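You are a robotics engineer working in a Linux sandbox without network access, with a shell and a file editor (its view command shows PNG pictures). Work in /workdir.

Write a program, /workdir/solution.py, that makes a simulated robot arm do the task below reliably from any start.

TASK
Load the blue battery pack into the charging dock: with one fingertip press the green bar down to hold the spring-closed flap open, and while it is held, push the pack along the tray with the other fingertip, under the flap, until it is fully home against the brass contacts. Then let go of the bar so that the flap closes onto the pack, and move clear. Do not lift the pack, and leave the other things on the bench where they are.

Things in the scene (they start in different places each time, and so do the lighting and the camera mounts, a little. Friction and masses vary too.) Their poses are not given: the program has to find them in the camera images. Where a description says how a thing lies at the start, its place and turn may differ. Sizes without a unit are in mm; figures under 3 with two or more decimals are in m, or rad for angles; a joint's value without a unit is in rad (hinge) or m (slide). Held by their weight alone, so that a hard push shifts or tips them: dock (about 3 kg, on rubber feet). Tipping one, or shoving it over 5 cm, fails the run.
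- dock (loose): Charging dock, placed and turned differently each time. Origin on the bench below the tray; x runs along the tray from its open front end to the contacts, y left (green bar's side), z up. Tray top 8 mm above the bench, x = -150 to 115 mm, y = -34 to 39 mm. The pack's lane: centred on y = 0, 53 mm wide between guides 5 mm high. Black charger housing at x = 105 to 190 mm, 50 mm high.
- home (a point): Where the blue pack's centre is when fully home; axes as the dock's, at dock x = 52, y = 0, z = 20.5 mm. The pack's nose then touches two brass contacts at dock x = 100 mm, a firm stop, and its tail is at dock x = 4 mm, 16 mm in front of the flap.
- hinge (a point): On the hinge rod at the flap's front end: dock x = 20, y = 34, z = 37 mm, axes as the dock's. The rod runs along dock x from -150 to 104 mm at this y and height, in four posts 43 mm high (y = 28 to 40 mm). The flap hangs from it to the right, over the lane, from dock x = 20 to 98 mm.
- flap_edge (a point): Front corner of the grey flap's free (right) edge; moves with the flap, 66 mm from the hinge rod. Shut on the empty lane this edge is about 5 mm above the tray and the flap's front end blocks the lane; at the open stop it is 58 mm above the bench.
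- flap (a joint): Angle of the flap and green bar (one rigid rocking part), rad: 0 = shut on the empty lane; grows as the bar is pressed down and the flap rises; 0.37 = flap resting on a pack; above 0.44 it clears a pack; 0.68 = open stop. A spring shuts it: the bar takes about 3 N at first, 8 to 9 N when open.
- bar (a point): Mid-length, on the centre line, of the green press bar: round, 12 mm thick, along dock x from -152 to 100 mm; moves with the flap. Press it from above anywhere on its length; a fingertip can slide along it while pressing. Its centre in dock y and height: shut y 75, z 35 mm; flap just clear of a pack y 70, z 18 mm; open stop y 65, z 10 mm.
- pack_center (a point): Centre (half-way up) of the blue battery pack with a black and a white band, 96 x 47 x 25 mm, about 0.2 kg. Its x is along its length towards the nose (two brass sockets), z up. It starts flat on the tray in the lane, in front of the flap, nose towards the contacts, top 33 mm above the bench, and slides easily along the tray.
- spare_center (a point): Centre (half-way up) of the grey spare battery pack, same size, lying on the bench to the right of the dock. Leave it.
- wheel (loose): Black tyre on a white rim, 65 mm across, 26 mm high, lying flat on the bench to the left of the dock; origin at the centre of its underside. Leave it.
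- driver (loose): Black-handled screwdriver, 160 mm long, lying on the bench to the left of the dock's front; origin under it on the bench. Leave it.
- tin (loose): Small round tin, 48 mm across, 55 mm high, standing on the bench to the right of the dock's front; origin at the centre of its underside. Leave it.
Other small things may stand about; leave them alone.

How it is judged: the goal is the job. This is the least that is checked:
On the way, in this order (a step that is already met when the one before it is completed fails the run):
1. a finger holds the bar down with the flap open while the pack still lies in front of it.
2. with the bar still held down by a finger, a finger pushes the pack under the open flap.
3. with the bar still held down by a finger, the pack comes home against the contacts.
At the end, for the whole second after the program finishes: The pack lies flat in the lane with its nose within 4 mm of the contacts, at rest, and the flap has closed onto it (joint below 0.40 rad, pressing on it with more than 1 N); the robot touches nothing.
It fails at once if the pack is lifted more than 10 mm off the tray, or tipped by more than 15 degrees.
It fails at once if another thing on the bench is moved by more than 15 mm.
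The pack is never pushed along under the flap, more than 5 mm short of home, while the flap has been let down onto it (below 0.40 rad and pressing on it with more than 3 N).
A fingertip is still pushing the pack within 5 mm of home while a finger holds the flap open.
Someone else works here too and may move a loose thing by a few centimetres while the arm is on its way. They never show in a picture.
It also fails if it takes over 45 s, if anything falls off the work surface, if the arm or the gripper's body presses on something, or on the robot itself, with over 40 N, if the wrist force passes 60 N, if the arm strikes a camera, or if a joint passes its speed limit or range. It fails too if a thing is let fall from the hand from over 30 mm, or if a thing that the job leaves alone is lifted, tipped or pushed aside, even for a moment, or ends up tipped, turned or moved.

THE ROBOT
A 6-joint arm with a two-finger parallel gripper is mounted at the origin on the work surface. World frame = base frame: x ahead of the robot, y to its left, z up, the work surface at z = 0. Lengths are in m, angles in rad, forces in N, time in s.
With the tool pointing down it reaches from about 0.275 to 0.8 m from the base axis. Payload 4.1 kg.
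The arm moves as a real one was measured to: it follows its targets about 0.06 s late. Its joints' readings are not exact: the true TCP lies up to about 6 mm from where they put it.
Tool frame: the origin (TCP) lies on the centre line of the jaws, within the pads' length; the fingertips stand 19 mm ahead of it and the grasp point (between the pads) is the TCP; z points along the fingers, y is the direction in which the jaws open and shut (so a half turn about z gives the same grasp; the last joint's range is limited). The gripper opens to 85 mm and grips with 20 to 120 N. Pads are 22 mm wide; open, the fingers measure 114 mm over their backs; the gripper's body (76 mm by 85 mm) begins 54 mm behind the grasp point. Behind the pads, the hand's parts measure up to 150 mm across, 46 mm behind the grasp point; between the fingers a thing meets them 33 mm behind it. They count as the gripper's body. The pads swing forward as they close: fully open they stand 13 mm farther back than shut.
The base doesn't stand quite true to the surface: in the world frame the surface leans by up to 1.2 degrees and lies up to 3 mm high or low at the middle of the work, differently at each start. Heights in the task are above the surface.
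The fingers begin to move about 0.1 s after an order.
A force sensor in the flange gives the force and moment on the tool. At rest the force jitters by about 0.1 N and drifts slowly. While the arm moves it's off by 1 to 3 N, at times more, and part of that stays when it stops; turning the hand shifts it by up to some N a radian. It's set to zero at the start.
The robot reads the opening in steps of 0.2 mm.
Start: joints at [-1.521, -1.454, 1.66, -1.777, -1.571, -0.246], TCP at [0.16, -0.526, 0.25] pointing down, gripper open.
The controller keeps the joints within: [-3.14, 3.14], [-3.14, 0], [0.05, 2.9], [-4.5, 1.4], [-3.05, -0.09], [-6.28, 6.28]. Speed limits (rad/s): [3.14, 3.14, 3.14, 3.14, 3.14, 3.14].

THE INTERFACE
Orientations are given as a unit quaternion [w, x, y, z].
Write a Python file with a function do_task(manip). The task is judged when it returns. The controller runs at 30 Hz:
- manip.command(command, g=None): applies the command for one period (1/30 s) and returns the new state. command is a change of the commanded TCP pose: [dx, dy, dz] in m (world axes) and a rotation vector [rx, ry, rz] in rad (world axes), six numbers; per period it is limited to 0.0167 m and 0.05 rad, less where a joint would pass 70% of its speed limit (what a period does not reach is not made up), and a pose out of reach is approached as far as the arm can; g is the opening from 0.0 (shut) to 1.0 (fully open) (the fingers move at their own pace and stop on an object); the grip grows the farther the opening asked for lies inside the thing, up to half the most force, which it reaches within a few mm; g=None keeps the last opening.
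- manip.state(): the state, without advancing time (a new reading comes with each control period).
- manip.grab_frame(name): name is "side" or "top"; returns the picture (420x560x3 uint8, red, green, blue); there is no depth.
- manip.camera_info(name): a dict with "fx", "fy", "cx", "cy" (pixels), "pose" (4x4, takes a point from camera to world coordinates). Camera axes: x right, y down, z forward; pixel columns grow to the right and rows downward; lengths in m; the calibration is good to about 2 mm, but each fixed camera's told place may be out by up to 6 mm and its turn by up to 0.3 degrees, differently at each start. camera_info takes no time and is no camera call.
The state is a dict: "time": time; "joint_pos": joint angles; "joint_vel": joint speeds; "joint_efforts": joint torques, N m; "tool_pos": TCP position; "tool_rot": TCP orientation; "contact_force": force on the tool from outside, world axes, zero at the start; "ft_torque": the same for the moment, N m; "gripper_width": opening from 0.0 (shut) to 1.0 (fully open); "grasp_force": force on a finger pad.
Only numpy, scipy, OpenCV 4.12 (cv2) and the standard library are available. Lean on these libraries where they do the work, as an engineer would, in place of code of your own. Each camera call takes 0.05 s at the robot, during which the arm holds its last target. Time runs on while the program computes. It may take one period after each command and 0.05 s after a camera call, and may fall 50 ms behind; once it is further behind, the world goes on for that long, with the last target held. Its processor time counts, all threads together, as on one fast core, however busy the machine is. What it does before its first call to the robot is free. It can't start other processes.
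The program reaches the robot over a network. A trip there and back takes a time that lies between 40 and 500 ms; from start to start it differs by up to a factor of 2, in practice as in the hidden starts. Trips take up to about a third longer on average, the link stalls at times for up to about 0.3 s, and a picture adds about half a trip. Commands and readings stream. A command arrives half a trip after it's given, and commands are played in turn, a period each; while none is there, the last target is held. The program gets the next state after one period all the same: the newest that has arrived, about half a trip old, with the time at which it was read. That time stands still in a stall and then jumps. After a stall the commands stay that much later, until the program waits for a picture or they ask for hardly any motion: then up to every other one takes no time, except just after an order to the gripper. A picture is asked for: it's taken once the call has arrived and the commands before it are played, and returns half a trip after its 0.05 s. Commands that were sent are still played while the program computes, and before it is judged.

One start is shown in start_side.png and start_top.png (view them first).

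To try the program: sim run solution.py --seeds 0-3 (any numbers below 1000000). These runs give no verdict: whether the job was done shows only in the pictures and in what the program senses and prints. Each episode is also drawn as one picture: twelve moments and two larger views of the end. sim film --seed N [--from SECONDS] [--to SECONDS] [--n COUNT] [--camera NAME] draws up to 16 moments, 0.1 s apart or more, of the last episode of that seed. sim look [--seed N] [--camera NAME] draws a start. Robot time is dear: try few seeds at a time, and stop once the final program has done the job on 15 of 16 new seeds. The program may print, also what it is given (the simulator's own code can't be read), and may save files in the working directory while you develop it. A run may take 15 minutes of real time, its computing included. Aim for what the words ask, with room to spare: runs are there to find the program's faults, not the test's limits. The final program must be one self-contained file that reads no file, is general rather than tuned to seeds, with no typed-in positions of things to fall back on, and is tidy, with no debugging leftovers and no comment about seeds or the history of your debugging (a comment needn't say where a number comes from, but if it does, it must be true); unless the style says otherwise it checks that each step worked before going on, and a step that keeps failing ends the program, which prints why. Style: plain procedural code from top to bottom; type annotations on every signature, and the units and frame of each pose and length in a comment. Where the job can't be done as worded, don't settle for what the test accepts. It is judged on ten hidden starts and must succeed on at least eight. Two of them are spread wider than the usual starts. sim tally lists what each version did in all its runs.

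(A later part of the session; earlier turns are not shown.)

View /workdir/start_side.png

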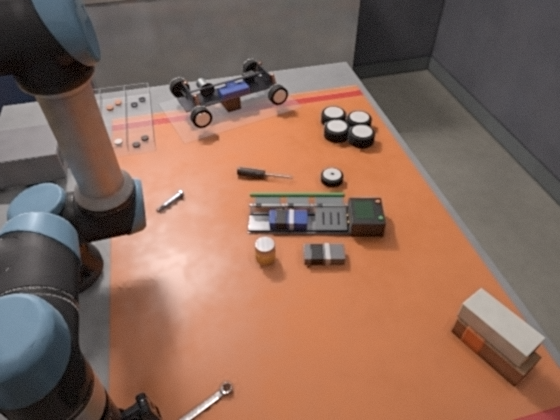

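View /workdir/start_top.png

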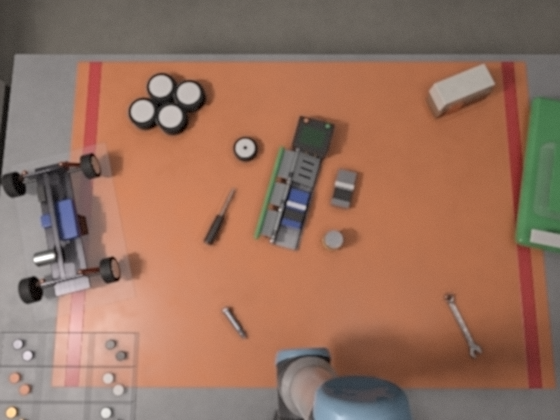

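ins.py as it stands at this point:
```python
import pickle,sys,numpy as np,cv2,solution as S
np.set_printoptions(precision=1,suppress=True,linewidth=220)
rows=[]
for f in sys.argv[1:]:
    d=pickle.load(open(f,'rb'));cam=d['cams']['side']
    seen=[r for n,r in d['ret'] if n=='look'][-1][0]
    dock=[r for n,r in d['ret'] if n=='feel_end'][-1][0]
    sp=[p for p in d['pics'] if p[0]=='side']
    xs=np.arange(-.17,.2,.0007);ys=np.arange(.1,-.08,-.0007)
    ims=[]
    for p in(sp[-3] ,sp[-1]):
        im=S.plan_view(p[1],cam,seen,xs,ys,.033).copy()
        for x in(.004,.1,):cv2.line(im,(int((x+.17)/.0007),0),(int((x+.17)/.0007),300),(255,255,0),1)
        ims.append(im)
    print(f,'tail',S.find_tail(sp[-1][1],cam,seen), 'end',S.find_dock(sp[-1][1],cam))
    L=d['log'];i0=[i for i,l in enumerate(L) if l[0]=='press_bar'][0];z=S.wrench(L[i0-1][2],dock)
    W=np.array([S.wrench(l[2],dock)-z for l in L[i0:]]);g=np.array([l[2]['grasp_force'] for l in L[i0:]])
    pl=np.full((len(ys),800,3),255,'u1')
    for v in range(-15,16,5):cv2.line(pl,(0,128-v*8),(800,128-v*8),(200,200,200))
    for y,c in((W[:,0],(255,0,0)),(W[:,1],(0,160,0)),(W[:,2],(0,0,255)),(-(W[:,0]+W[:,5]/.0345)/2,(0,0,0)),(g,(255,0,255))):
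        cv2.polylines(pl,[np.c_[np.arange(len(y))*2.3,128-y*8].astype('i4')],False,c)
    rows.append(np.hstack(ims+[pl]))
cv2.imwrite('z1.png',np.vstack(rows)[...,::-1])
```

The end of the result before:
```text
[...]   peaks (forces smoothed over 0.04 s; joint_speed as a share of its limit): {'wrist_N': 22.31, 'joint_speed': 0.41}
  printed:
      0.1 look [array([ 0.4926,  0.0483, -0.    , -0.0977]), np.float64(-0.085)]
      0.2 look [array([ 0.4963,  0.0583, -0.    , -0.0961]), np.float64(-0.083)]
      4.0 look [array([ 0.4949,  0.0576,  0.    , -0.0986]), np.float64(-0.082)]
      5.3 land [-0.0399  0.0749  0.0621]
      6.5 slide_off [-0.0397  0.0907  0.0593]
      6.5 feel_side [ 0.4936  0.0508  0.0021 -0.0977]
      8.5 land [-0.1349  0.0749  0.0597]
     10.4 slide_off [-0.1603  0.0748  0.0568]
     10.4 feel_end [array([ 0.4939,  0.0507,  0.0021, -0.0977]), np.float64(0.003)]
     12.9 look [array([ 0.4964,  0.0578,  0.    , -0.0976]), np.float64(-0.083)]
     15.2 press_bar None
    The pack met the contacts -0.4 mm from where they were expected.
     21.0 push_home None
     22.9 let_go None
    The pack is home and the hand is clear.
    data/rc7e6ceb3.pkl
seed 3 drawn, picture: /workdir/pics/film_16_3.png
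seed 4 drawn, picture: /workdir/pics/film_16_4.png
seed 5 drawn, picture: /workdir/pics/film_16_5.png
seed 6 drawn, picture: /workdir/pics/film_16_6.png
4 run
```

```bash
cd /workdir; sed -i 's/for p in(sp\[-3\] ,sp\[-1\])/for p in(sp[-3],sp[-1])/' ins.py; python3 ins.py data/r6d43e8c6.pkl data/r8c1d9e5d.pkl data/rbba0c674.pkl data/rc7e6ceb3.pkl; python3 - <<'E'
import pickle,numpy as np,solution as S
np.set_printoptions(precision=2,suppress=True,linewidth=220)
d=pickle.load(open('data/r6d43e8c6.pkl','rb'));L=d['log']
dock=[r for n,r in d['ret'] if n=='feel_end'][-1][0]
for i in range(3,len(L)-3):
    if (L[i][2]['grasp_force']>.2)!=(L[i-1][2]['grasp_force']>.2):
        for l in L[i-3:i+2]:print(l[0],l[2]['time'],S.to_dock(dock,l[2]['tool_pos'])*1e3,'%.2f'%l[2]['grasp_force'],l[2]['contact_force'])
        print()
d=pickle.load(open('data/rc7e6ceb3.pkl','rb'));L=d['log']
dock=[r for n,r in d['ret'] if n=='feel_end'][-1][0]
i=[i for i,l in enumerate(L) if l[0]=='let_go'][0]
for l in L[i-22:i+5]:print(l[0],l[2]['time'],l[1][:3]*1e3,S.to_dock(dock,l[2]['tool_pos'])*1e3,'%.2f'%l[2]['grasp_force'],S.wrench(l[2],dock))
E
```

View /workdir/z1.png

```text
data/r6d43e8c6.pkl tail 0.0020000000000001406 end (array([ 0.5, -0. , -0. ,  0.1]), 0.006000000000000144)
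data/r8c1d9e5d.pkl tail 0.005000000000000143 end (array([ 0.5, -0. ,  0. , -0.3]), 0.021000000000000157)
data/rbba0c674.pkl tail 0.004000000000000142 end (array([ 0.5,  0.2,  0. , -0.2]), 0.004000000000000142)
data/rc7e6ceb3.pkl tail 0.005000000000000143 end (array([ 0.5,  0. ,  0. , -0.1]), 0.004000000000000142)
land 5.1917 [-40.79  69.53  61.15] 0.00 [ 0.3 -0.2 -0.1]
land 5.225 [-40.78  69.52  60.72] 0.00 [ 0.11 -0.57 -0.36]
land 5.2583 [-40.79  69.51  60.23] 0.00 [ 0.38 -0.43 -0.25]
land 5.2917 [-40.8   69.53  59.77] 1.25 [ 0.09 -0.18  1.81]
slide_off 5.325 [-40.71  69.54  59.4 ] 1.44 [-0.31 -0.03  2.76]

slide_off 6.825 [-40.6   89.8   57.23] 0.79 [-0.08 -0.7   1.68]
slide_off 6.8583 [-40.62  90.36  57.2 ] 0.83 [-0.06 -0.17  1.65]
slide_off 6.8917 [-40.65  90.92  57.18] 0.21 [ 0.33 -0.66  0.09]
slide_off 6.925 [-40.74  91.48  57.1 ] 0.00 [ 0.05 -0.5  -0.47]
feel_end 6.9583 [-40.77  91.99  57.05] 0.00 [-0.06 -0.32 -0.36]

land 9.0917 [-135.8    74.92   57.58] 0.00 [ 0.1  -0.19 -0.17]
land 9.125 [-135.78   74.9    57.13] 0.00 [ 0.27 -0.52 -0.26]
land 9.1583 [-135.79   74.93   56.67] 0.00 [ 0.18 -0.39 -0.11]
land 9.1917 [-135.78   74.92   56.2 ] 1.17 [-0.27 -0.36  2.18]
slide_off 9.225 [-135.73   74.92   55.78] 1.44 [-0.68  0.26  2.64]

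slide_off 10.925 [-159.11   74.78   53.68] 1.02 [ 0.89 -0.25  2.52]
slide_off 10.9583 [-159.67   74.78   53.67] 0.93 [ 0.51 -0.24  2.24]
slide_off 10.9833 [-160.11   74.77   53.65] 0.85 [ 0.88 -0.47  2.01]
slide_off 11.025 [-160.89   74.8    53.56] 0.12 [ 0.3  -0.42  0.05]
 11.0583 [-161.49   74.82   53.5 ] 0.00 [-0.   -0.19 -0.06]

press_bar 14.0417 [-127.98   39.92   52.4 ] 0.00 [-0.54 -1.84 -0.1 ]
press_bar 14.075 [-128.     39.93   51.86] 0.00 [-0.91 -1.85 -0.07]
press_bar 14.1083 [-127.99   39.92   51.33] 0.00 [-0.54 -1.76 -0.31]
press_bar 14.1417 [-127.98   39.92   50.81] 0.78 [-0.94 -2.03  1.25]
press_bar 14.1667 [-127.95   39.91   50.43] 1.44 [-1.23 -1.49  2.77]

let_go 22.7083 [-10.9   35.89  38.16] 2.22 [2.62 1.37 4.38]
let_go 22.7417 [-10.94  36.06  38.96] 2.15 [2.85 1.55 4.04]
let_go 22.775 [-11.01  36.25  39.77] 2.06 [2.01 1.63 3.42]
let_go 22.8083 [-11.2   36.29  40.57] 0.00 [-0.3  -2.14 -0.82]
let_go 22.8417 [-11.4   36.36  41.37] 0.00 [-0.02 -1.99 -0.98]

push_home 20.15 [ 0.08 -0.01  0.  ] [-8.85 35.05 32.57] 4.00 [-7.13 -5.32  8.07  0.13  2.28  0.1 ]
push_home 20.3667 [ 0.08 -0.01  0.  ] [-8.55 35.07 32.58] 4.03 [-7.29 -5.62  8.39  0.11  2.29  0.08]
push_home 20.3917 [ 0.08 -0.01  0.  ] [-8.58 35.09 32.56] 4.09 [-7.7  -5.64  8.56  0.11  2.3   0.08]
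push_home 20.4333 [ 0.08 -0.01  0.  ] [-8.45 35.06 32.59] 3.87 [-6.47 -5.59  7.78  0.19  2.08  0.06]
push_home 20.4667 [ 0.08 -0.01  0.  ] [-8.42 35.06 32.56] 4.14 [-7.66 -5.75  8.6   0.09  2.39  0.08]
push_home 20.5 [ 0.08 -0.01  0.  ] [-8.3  35.07 32.58] 4.01 [-7.21 -5.75  7.8   0.16  2.2   0.09]
push_home 20.5333 [ 0.08 -0.01  0.  ] [-8.27 35.08 32.54] 4.16 [-7.59 -5.79  7.97  0.08  2.12  0.02]
push_home 20.5667 [ 0.08 -0.01  0.  ] [-8.14 35.08 32.57] 3.96 [-6.98 -5.84  8.02  0.14  2.26  0.1 ]
push_home 20.6 [ 0.08 -0.01  0.  ] [-8.08 35.08 32.56] 3.79 [-5.53 -6.06  7.98  0.15  1.79  0.04]
push_home 20.6333 [ 0.08 -0.01  0.  ] [-7.99 35.07 32.56] 4.04 [-7.54 -6.1   8.32  0.1   2.32  0.09]
push_home 20.6667 [ 0.08 -0.01  0.  ] [-7.89 35.08 32.57] 3.80 [-6.   -5.96  7.94  0.18  1.99  0.06]
push_home 20.7 [ 0.08 -0.01  0.  ] [-7.84 35.09 32.56] 4.11 [-7.9  -5.96  8.27  0.1   2.39  0.09]
push_home 20.7333 [ 0.08 -0.01  0.  ] [-7.73 35.07 32.57] 4.54 [-7.49 -5.81  7.95  0.11  2.33  0.01]
push_home 20.7667 [ 0.08 -0.01  0.  ] [-7.68 35.06 32.56] 4.87 [-8.25 -6.02  9.1   0.05  2.55  0.01]
push_home 20.8 [ 0.08 -0.01  0.  ] [-7.68 35.07 32.52] 5.18 [-9.39 -6.06  9.77  0.03  2.79  0.01]
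push_home 20.8333 [ 0.08 -0.01  0.  ] [-7.67 35.07 32.5 ] 5.48 [-10.28  -6.09  10.56  -0.01   3.05  -0.02]
push_home 20.8667 [0. 0. 0.] [-7.58 35.07 32.53] 6.63 [-9.77 -6.4  10.58 -0.02  2.96 -0.19]
push_home 20.9 [0. 0. 0.] [-7.55 35.05 32.5 ] 7.01 [-11.5   -6.34  11.15  -0.06   3.31  -0.2 ]
push_home 20.9333 [0. 0. 0.] [-7.5  35.04 32.49] 7.31 [-12.41  -6.39  11.94  -0.11   3.56  -0.19]
push_home 20.9667 [0. 0. 0.] [-7.48 35.04 32.48] 7.63 [-13.71  -6.16  12.73  -0.16   3.8   -0.21]
push_home 21.0 [0. 0. 0.] [-7.46 35.06 32.45] 7.94 [-14.62  -6.45  13.37  -0.17   4.05  -0.2 ]
push_home 21.0333 [0. 0. 0.] [-7.41 35.02 32.47] 8.26 [-15.33  -6.77  13.68  -0.24   4.27  -0.22]
let_go 21.225 [-0.09  0.01  0.  ] [-7.4  35.03 32.45] 8.42 [-15.62  -6.64  14.21  -0.25   4.4   -0.23]
let_go 21.2667 [-0.25  0.02  0.  ] [-7.4  35.04 32.46] 8.39 [-15.64  -6.62  14.1   -0.25   4.37  -0.23]
let_go 21.3 [-0.38  0.04  0.  ] [-7.45 35.03 32.45] 8.02 [-14.5   -6.49  13.51  -0.21   4.11  -0.23]
let_go 21.3333 [-0.47  0.05  0.  ] [-7.5  35.03 32.49] 7.01 [-11.85  -6.32  11.64  -0.13   3.41  -0.2 ]
let_go 21.3667 [-0.52  0.05  0.  ] [-7.61 35.06 32.57] 5.64 [-7.94 -6.18  8.62  0.    2.42 -0.18]
```

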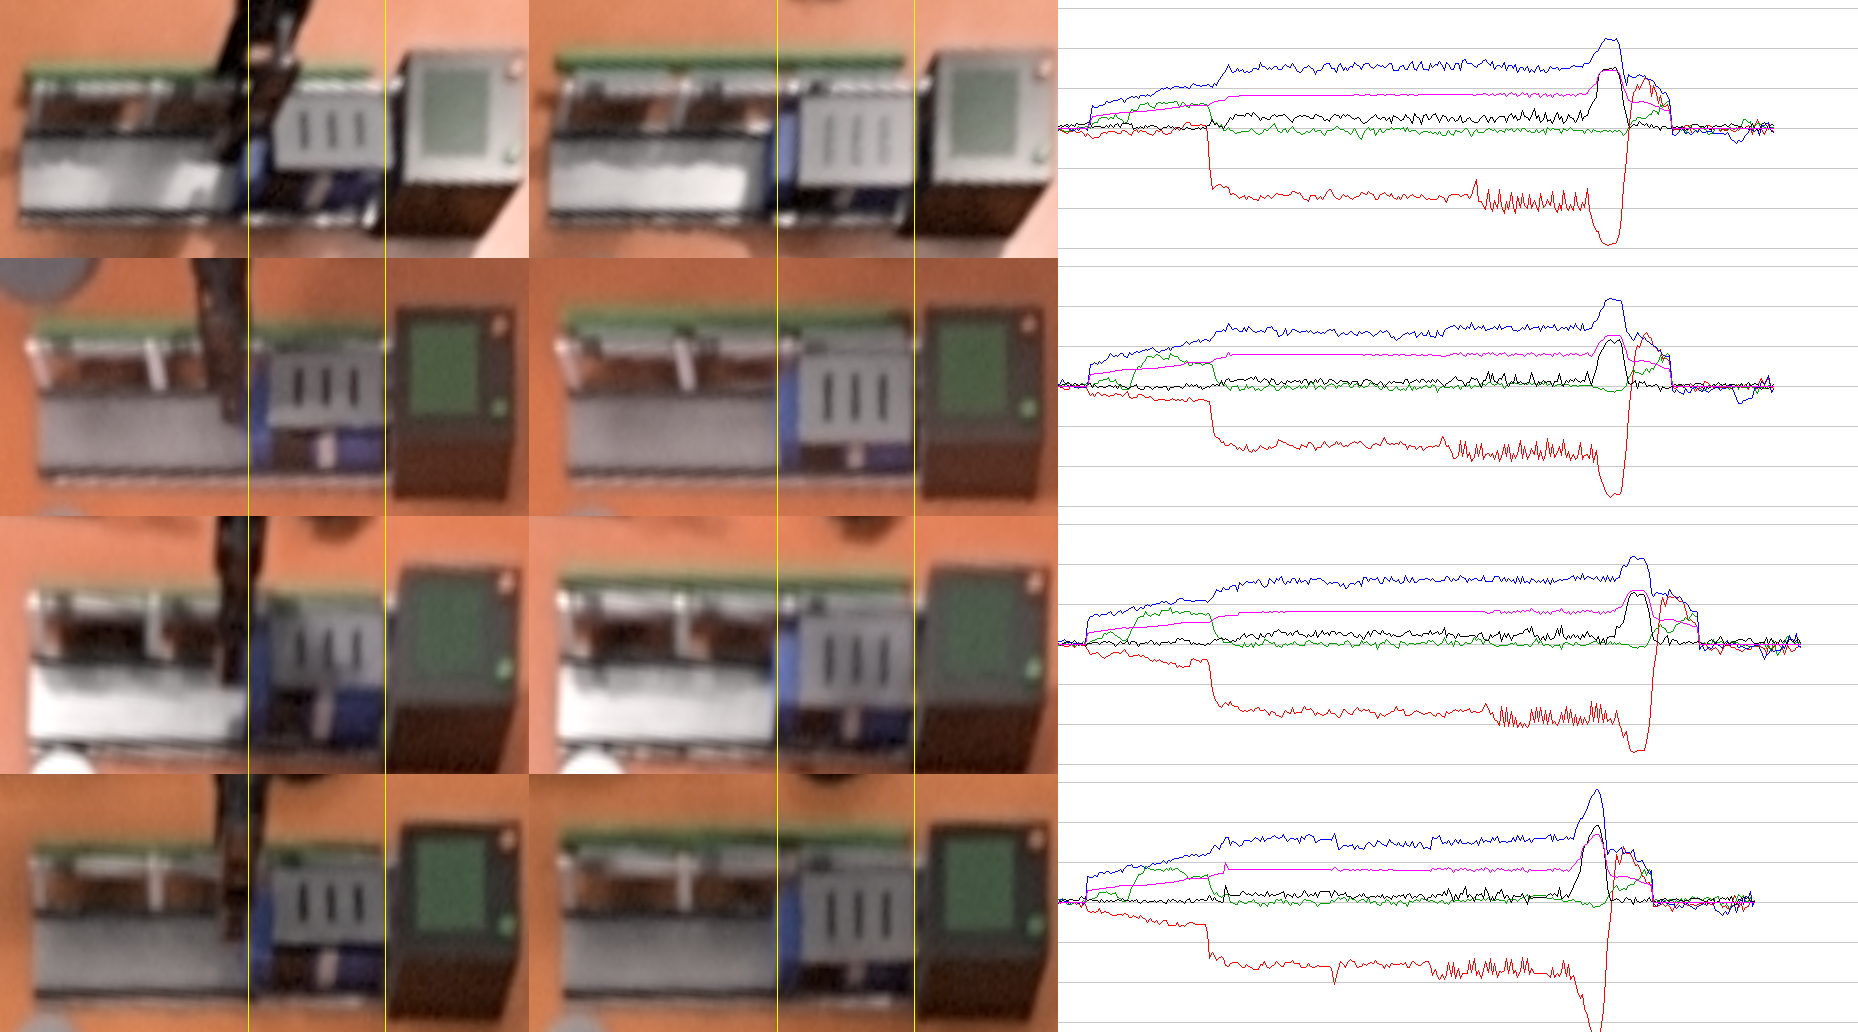

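```bash
cd /workdir; cat > ang.py <<'E'
import pickle,sys,numpy as np,cv2,solution as S
np.set_printoptions(precision=0,suppress=True,linewidth=250)
rows=[]
for f in sys.argv[1:]:
    d=pickle.load(open(f,'rb'));cam=d['cams']['side']
    seen=[r for n,r in d['ret'] if n=='look'][1][0]
    sp=[p for p in d['pics'] if p[0]=='side']
    ims=[]
    for p in(sp[0],sp[-4],sp[-3],sp[-1]):
        u,v=(lambda q:(q[0]/q[2]*cam['fx']+cam['cx'],q[1]/q[2]*cam['fy']+cam['cy']))((S.to_world(seen,[.06,.015,.035])-cam['pose'][:3,3])@cam['pose'][:3,:3])
        u0,v0=int(u)-28,int(v)-24
        im=cv2.resize(p[1][v0:v0+48,u0:u0+56],None,fx=8,fy=8,interpolation=cv2.INTER_CUBIC)
        for th,c in((0,(255,255,255)),(.37,(255,255,0)),(.44,(255,0,0)),(.56,(0,255,255)),(.68,(255,0,255))):
            for P in([[x,.034-.066*np.cos(th-.36),.037+.066*np.sin(th-.36)] for x in(.025,.04)],[[x,.034+.04105*np.cos(th+.049),.037-.04105*np.sin(th+.049)] for x in(.06,.075)]):
                q=(S.to_world(seen,P)-cam['pose'][:3,3])@cam['pose'][:3,:3]
                uv=((np.c_[q[:,0]/q[:,2]*cam['fx']+cam['cx']-u0,q[:,1]/q[:,2]*cam['fy']+cam['cy']-v0]+.5)*8).astype(int)
                cv2.line(im,tuple(uv[0]),tuple(uv[1]),c,1)
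        ims.append(im)
    rows.append(np.hstack(ims))
cv2.imwrite('z1.png',np.vstack(rows)[...,::-1])
E
python3 ang.py data/r6d43e8c6.pkl data/r8c1d9e5d.pkl data/rc7e6ceb3.pkl
python3 - <<'E'
import pickle,numpy as np,solution as S
np.set_printoptions(precision=0,suppress=True,linewidth=250)
d=pickle.load(open('data/r91b91023.pkl','rb'));cam=d['cams']['side']
seen=[r for n,r in d['ret'] if n=='look'][1][0]
for p in (d['pics'][1],d['pics'][-1]):
  L=S.plan_view(p[1],cam,seen,np.arange(-.12,.03,.005),np.arange(.02,-.045,-.005),.033).astype(float)
  print(L[...,2]-L[...,:2].max(-1));print(L[...,2]-L[...,:2].mean(-1))
E
```

View /workdir/z1.png

```text
[[-31. -33. -36. -36. -31. -21. -11. -10. -17. -25. -28. -26. -24. -23. -19. -19. -21. -20. -15. -11. -11. -12. -14. -17. -25. -29. -28. -25. -21. -12.]
 [-24. -25. -26. -24. -19.  -7.   1.   1.  -7. -18. -23. -23. -21. -18. -12. -11. -15. -12.  -3.   2.   4.   4.   3.   0.  -8. -18. -20. -20. -17. -11.]
 [-16. -16. -15. -14.  -9.   1.   9.   7.  -2. -14. -20. -22. -21. -16.  -8.  -8. -12.  -7.   4.  10.  12.  13.  13.  11.   4.  -7. -13. -13. -12.  -8.]
 [-12. -12. -11. -10.  -5.   5.  12.  10.  -1. -14. -20. -21. -20. -15.  -6.  -7. -11.  -5.   6.  14.  16.  16.  18.  17.  10.  -3.  -9. -11.  -9.  -7.]
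 [-13. -11. -11.  -9.  -5.   6.  13.  12.   0. -13. -19. -21. -20. -13.  -6.  -6. -10.  -4.   8.  15.  16.  18.  18.  18.   9.  -2.  -8. -10.  -9.  -8.]
 [-13. -14. -12. -11.  -6.   4.  13.  12.   0. -14. -20. -21. -20. -14.  -5.  -7. -11.  -5.   8.  15.  16.  18.  19.  18.   9.  -4. -10. -10.  -9.  -8.]
 [-13. -13. -13. -11.  -7.   3.  12.  11.  -1. -14. -20. -21. -20. -13.  -5.  -6. -11.  -3.   8.  15.  16.  19.  19.  18.   8.  -5. -11. -12.  -9.  -7.]
 [-11. -12. -11. -10.  -6.   2.  12.  12.   0. -13. -20. -21. -19. -12.  -5.  -7. -11.  -4.   9.  16.  18.  19.  21.  18.   6.  -7. -12. -12. -10.  -8.]
 [ -5.  -5.  -4.  -3.  -1.   2.  12.  14.   1. -12. -19. -20. -18. -11.  -5.  -8. -12.  -4.  10.  18.  20.  21.  22.  18.   5.  -7. -11. -11. -10.  -8.]
 [  0.   0.   0.   0.   0.   0.  11.  14.   2. -14. -20. -20. -18. -10.  -4. -10. -14.  -5.  12.  19.  22.  24.  24.  18.   4.  -8.  -8.  -7.  -9.  -8.]
 [  0.   0.   0.   0.   0.   0.   8.  12.   2. -12. -20. -20. -17. -10.  -5. -11. -17.  -7.  11.  20.  24.  25.  24.  17.   2.  -3.   0.   0.  -8.  -8.]
 [  0.   0.   0.   0.   0.   0.   5.   8.   2. -10. -16. -17. -16. -10.  -5. -12. -18.  -9.   9.  19.  22.  24.  23.  13.  -1.   0.   0.   0.  -7.  -8.]
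 [  0.   0.   0.   0.   0.   0.  -2.   2.  -1.  -8. -12. -11. -11.  -7.  -5. -11. -17. -10.   6.  15.  18.  20.  18.  10.  -2.   0.   0.   0.  -8.  -7.]]
[[-20. -21. -23. -22. -18. -10.  -2.  -2.  -8. -15. -18. -16. -16. -14. -10. -10. -12. -10.  -6.  -2.  -1.  -2.  -3.  -6. -12. -16. -17. -15. -14.  -8.]
 [-15. -16. -16. -15. -10.   0.   8.   7.  -0. -10. -15. -15. -14. -10.  -4.  -4.  -7.  -4.   4.   8.  10.  10.  10.   8.   0.  -8. -12. -12. -12.  -8.]
 [-10. -10.  -9.  -8.  -4.   6.  13.  12.   4.  -8. -13. -14. -14.  -9.  -2.  -2.  -6.  -1.   9.  14.  16.  18.  18.  16.  10.  -1.  -8.  -8.  -8.  -6.]
 [ -8.  -7.  -6.  -6.  -0.   9.  16.  14.   4.  -8. -13. -14. -13.  -8.  -0.  -1.  -5.   0.  10.  18.  20.  20.  21.  20.  14.   2.  -4.  -7.  -6.  -5.]
 [ -8.  -7.  -6.  -5.  -1.  10.  16.  16.   4.  -7. -12. -14. -13.  -7.  -0.  -0.  -4.   2.  12.  18.  20.  21.  21.  20.  12.   2.  -4.  -6.  -6.  -6.]
 [ -8.  -9.  -8.  -6.  -2.   8.  16.  16.   4.  -8. -13. -14. -14.  -8.   0.  -1.  -5.   0.  12.  18.  20.  21.  22.  20.  12.   0.  -6.  -6.  -6.  -6.]
 [ -8.  -8.  -8.  -6.  -2.   7.  15.  15.   4.  -8. -13. -14. -13.  -6.   0.  -0.  -5.   2.  12.  18.  20.  22.  22.  21.  12.  -1.  -6.  -8.  -6.  -5.]
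 [ -7.  -8.  -7.  -6.  -2.   6.  15.  15.   4.  -7. -13. -14. -12.  -6.   0.  -1.  -5.   2.  13.  19.  22.  22.  24.  20.  10.  -2.  -8.  -8.  -6.  -6.]
 [ -4.  -3.  -2.  -2.  -0.   5.  14.  17.   5.  -6. -12. -13. -11.  -6.   0.  -2.  -6.   2.  14.  21.  23.  24.  24.  20.   9.  -2.  -7.  -8.  -7.  -6.]
 [  0.   0.   0.   0.   0.   0.  14.  16.   6.  -8. -13. -13. -12.  -4.   2.  -4.  -6.   1.  16.  22.  24.  26.  26.  20.   8.  -4.  -5.  -4.  -6.  -6.]
 [  0.   0.   0.   0.   0.   0.  10.  15.   6.  -6. -13. -13. -10.  -4.   0.  -4.  -9.  -0.  14.  22.  26.  26.  25.  19.   5.  -2.   0.   0.  -6.  -6.]
 [  0.   0.   0.   0.   0.   0.   8.  11.   6.  -4. -10. -11. -10.  -4.  -0.  -5. -10.  -2.  12.  21.  24.  25.  24.  15.   2.   0.   0.   0.  -5.  -6.]
 [  0.   0.   0.   0.   0.   0.   1.   5.   2.  -4.  -7.  -6.  -6.  -3.  -0.  -5. -10.  -4.  10.  17.  20.  21.  20.  12.   2.   0.   0.   0.  -5.  -4.]]
[[-26. -23. -22. -22. -23. -24. -26. -28. -31. -32. -29. -25. -24. -28. -32. -33. -32. -31. -32. -30. -30. -28. -27. -23. -12.   2.  10.   5.  -5. -12.]
 [-22. -19. -18. -17. -19. -21. -22. -24. -26. -26. -24. -21. -21. -23. -27. -28. -27. -26. -25. -25. -24. -24. -22. -18.  -5.   8.  13.   8.  -4. -11.]
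 [-15. -13. -11. -11. -13. -16. -17. -17. -19. -19. -17. -16. -16. -17. -19. -19. -20. -19. -19. -18. -17. -17. -15. -11.   1.  13.  16.  10.  -2. -11.]
 [-11. -10.  -9. -11. -12. -12. -14. -14. -14. -14. -14. -12. -12. -12. -14. -15. -14. -14. -14. -13. -13. -12. -11.  -7.   4.  14.  18.  11.  -1. -11.]
 [-12. -11. -11. -11. -11. -11. -11. -10. -11. -10.  -9.  -9.  -7.  -7.  -6.  -7. -11. -11. -13. -13. -12. -12. -11.  -7.   2.  13.  17.  11.  -2. -11.]
 [-13. -13. -13. -12.  -9.  -3.  -2.  -1.  -1.   0.   0.   0.   0.   0.   0.   0.   0.  -3.  -9. -12. -14. -14. -12.  -9.  -1.  11.  16.  12.  -2. -11.]
 [-13. -12. -13. -12.  -6.   0.   0.   0.   0.   0.   0.   0.   0.   0.   0.   0.   0.   0.  -5. -11. -14. -14. -13. -11.  -2.   9.  16.  11.  -1. -11.]
 [-11. -11.  -9.  -7.  -4.  -1.   0.   0.   0.   0.   0.   0.   0.   0.   0.   0.   0.  -1.  -3.  -9. -12. -12. -13. -11.  -4.   8.  16.  11.  -2. -11.]
 [ -3.  -3.  -2.  -1.  -1.  -1.   0.   0.   0.   0.   0.   0.   0.   0.   0.   0.   0.  -1.  -3.  -5.  -7. -10. -10. -10.  -3.   7.  15.  11.  -2. -11.]
 [ -1.   0.   0.  -1.   0.   0.   0.   0.   0.   0.   0.   0.   0.   0.   0.   0.   0.   0.  -1.  -1.  -1.  -1.  -2.  -2.   0.   6.  14.  12.  -2. -11.]
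 [  0.   0.   0.   0.   0.   0.   0.   0.   0.   0.   0.   0.   0.   0.   0.   0.   0.   0.   0.   0.   0.   0.   0.   0.   0.   5.  12.  10.  -2. -12.]
 [  0.   0.   0.   0.   0.   0.   0.   0.   0.   0.   0.   0.   0.   0.   0.   0.   0.   0.   0.   0.   0.   0.   0.   0.   0.   2.   9.   9.  -2.  -9.]
 [  0.   0.   0.   0.   0.   0.   0.   0.   0.   0.   0.   0.   0.   0.   0.   0.   0.   0.   0.   0.   0.   0.   0.   0.   0.  -1.   5.   5.  -2.  -1.]]
[[-16. -14. -14. -14. -14. -15. -16. -18. -20. -20. -18. -16. -14. -18. -20. -21. -20. -20. -20. -20. -19. -18. -18. -14.  -4.   8.  13.   8.  -0.  -8.]
 [-14. -12. -11. -10. -12. -13. -14. -16. -16. -16. -15. -13. -13. -14. -18. -18. -18. -16. -16. -16. -16. -16. -14. -10.   1.  12.  16.  12.   0.  -6.]
 [ -9.  -8.  -6.  -6.  -8. -10. -10. -10. -12. -12. -10. -10. -10. -10. -12. -12. -12. -12. -12. -11. -10. -11. -10.  -6.   5.  16.  19.  13.   2.  -6.]
 [ -6.  -6.  -4.  -6.  -7.  -8.  -9.  -9.  -9.  -8.  -9.  -8.  -8.  -8.  -9. -10.  -8.  -9.  -9.  -8.  -8.  -8.  -6.  -3.   7.  16.  20.  14.   2.  -6.]
 [ -7.  -6.  -6.  -6.  -6.  -6.  -7.  -6.  -7.  -6.  -6.  -6.  -4.  -4.  -4.  -5.  -7.  -7.  -8.  -8.  -8.  -8.  -6.  -3.   6.  16.  20.  14.   2.  -7.]
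 [ -8.  -8.  -8.  -8.  -6.  -2.  -2.  -0.  -1.   0.   0.   0.   0.   0.   0.   0.   0.  -2.  -6.  -8.  -9.  -8.  -7.  -5.   3.  14.  19.  15.   2.  -7.]
 [ -8.  -8.  -8.  -8.  -4.   0.   0.   0.   0.   0.   0.   0.   0.   0.   0.   0.   0.   0.  -4.  -8.  -9.  -9.  -8.  -6.   2.  12.  18.  14.   2.  -7.]
 [ -7.  -7.  -6.  -5.  -3.  -1.   0.   0.   0.   0.   0.   0.   0.   0.   0.   0.   0.  -1.  -2.  -6.  -8.  -8.  -8.  -6.   0.  12.  18.  14.   2.  -6.]
 [ -2.  -2.  -2.  -1.  -1.  -1.   0.   0.   0.   0.   0.   0.   0.   0.   0.   0.   0.  -1.  -3.  -4.  -4.  -6.  -6.  -6.   0.  10.  18.  14.   2.  -6.]
 [ -1.   0.   0.  -1.   0.   0.   0.   0.   0.   0.   0.   0.   0.   0.   0.   0.   0.   0.  -1.  -1.  -1.  -1.  -2.  -2.   0.   8.  16.  14.   2.  -6.]
 [  0.   0.   0.   0.   0.   0.   0.   0.   0.   0.   0.   0.   0.   0.   0.   0.   0.   0.   0.   0.   0.   0.   0.   0.   0.   7.  14.  12.   2.  -7.]
 [  0.   0.   0.   0.   0.   0.   0.   0.   0.   0.   0.   0.   0.   0.   0.   0.   0.   0.   0.   0.   0.   0.   0.   0.   0.   4.  11.  11.   2.  -4.]
 [  0.   0.   0.   0.   0.   0.   0.   0.   0.   0.   0.   0.   0.   0.   0.   0.   0.   0.   0.   0.   0.   0.   0.   0.   0.   2.   8.   8.   2.  -0.]]
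```

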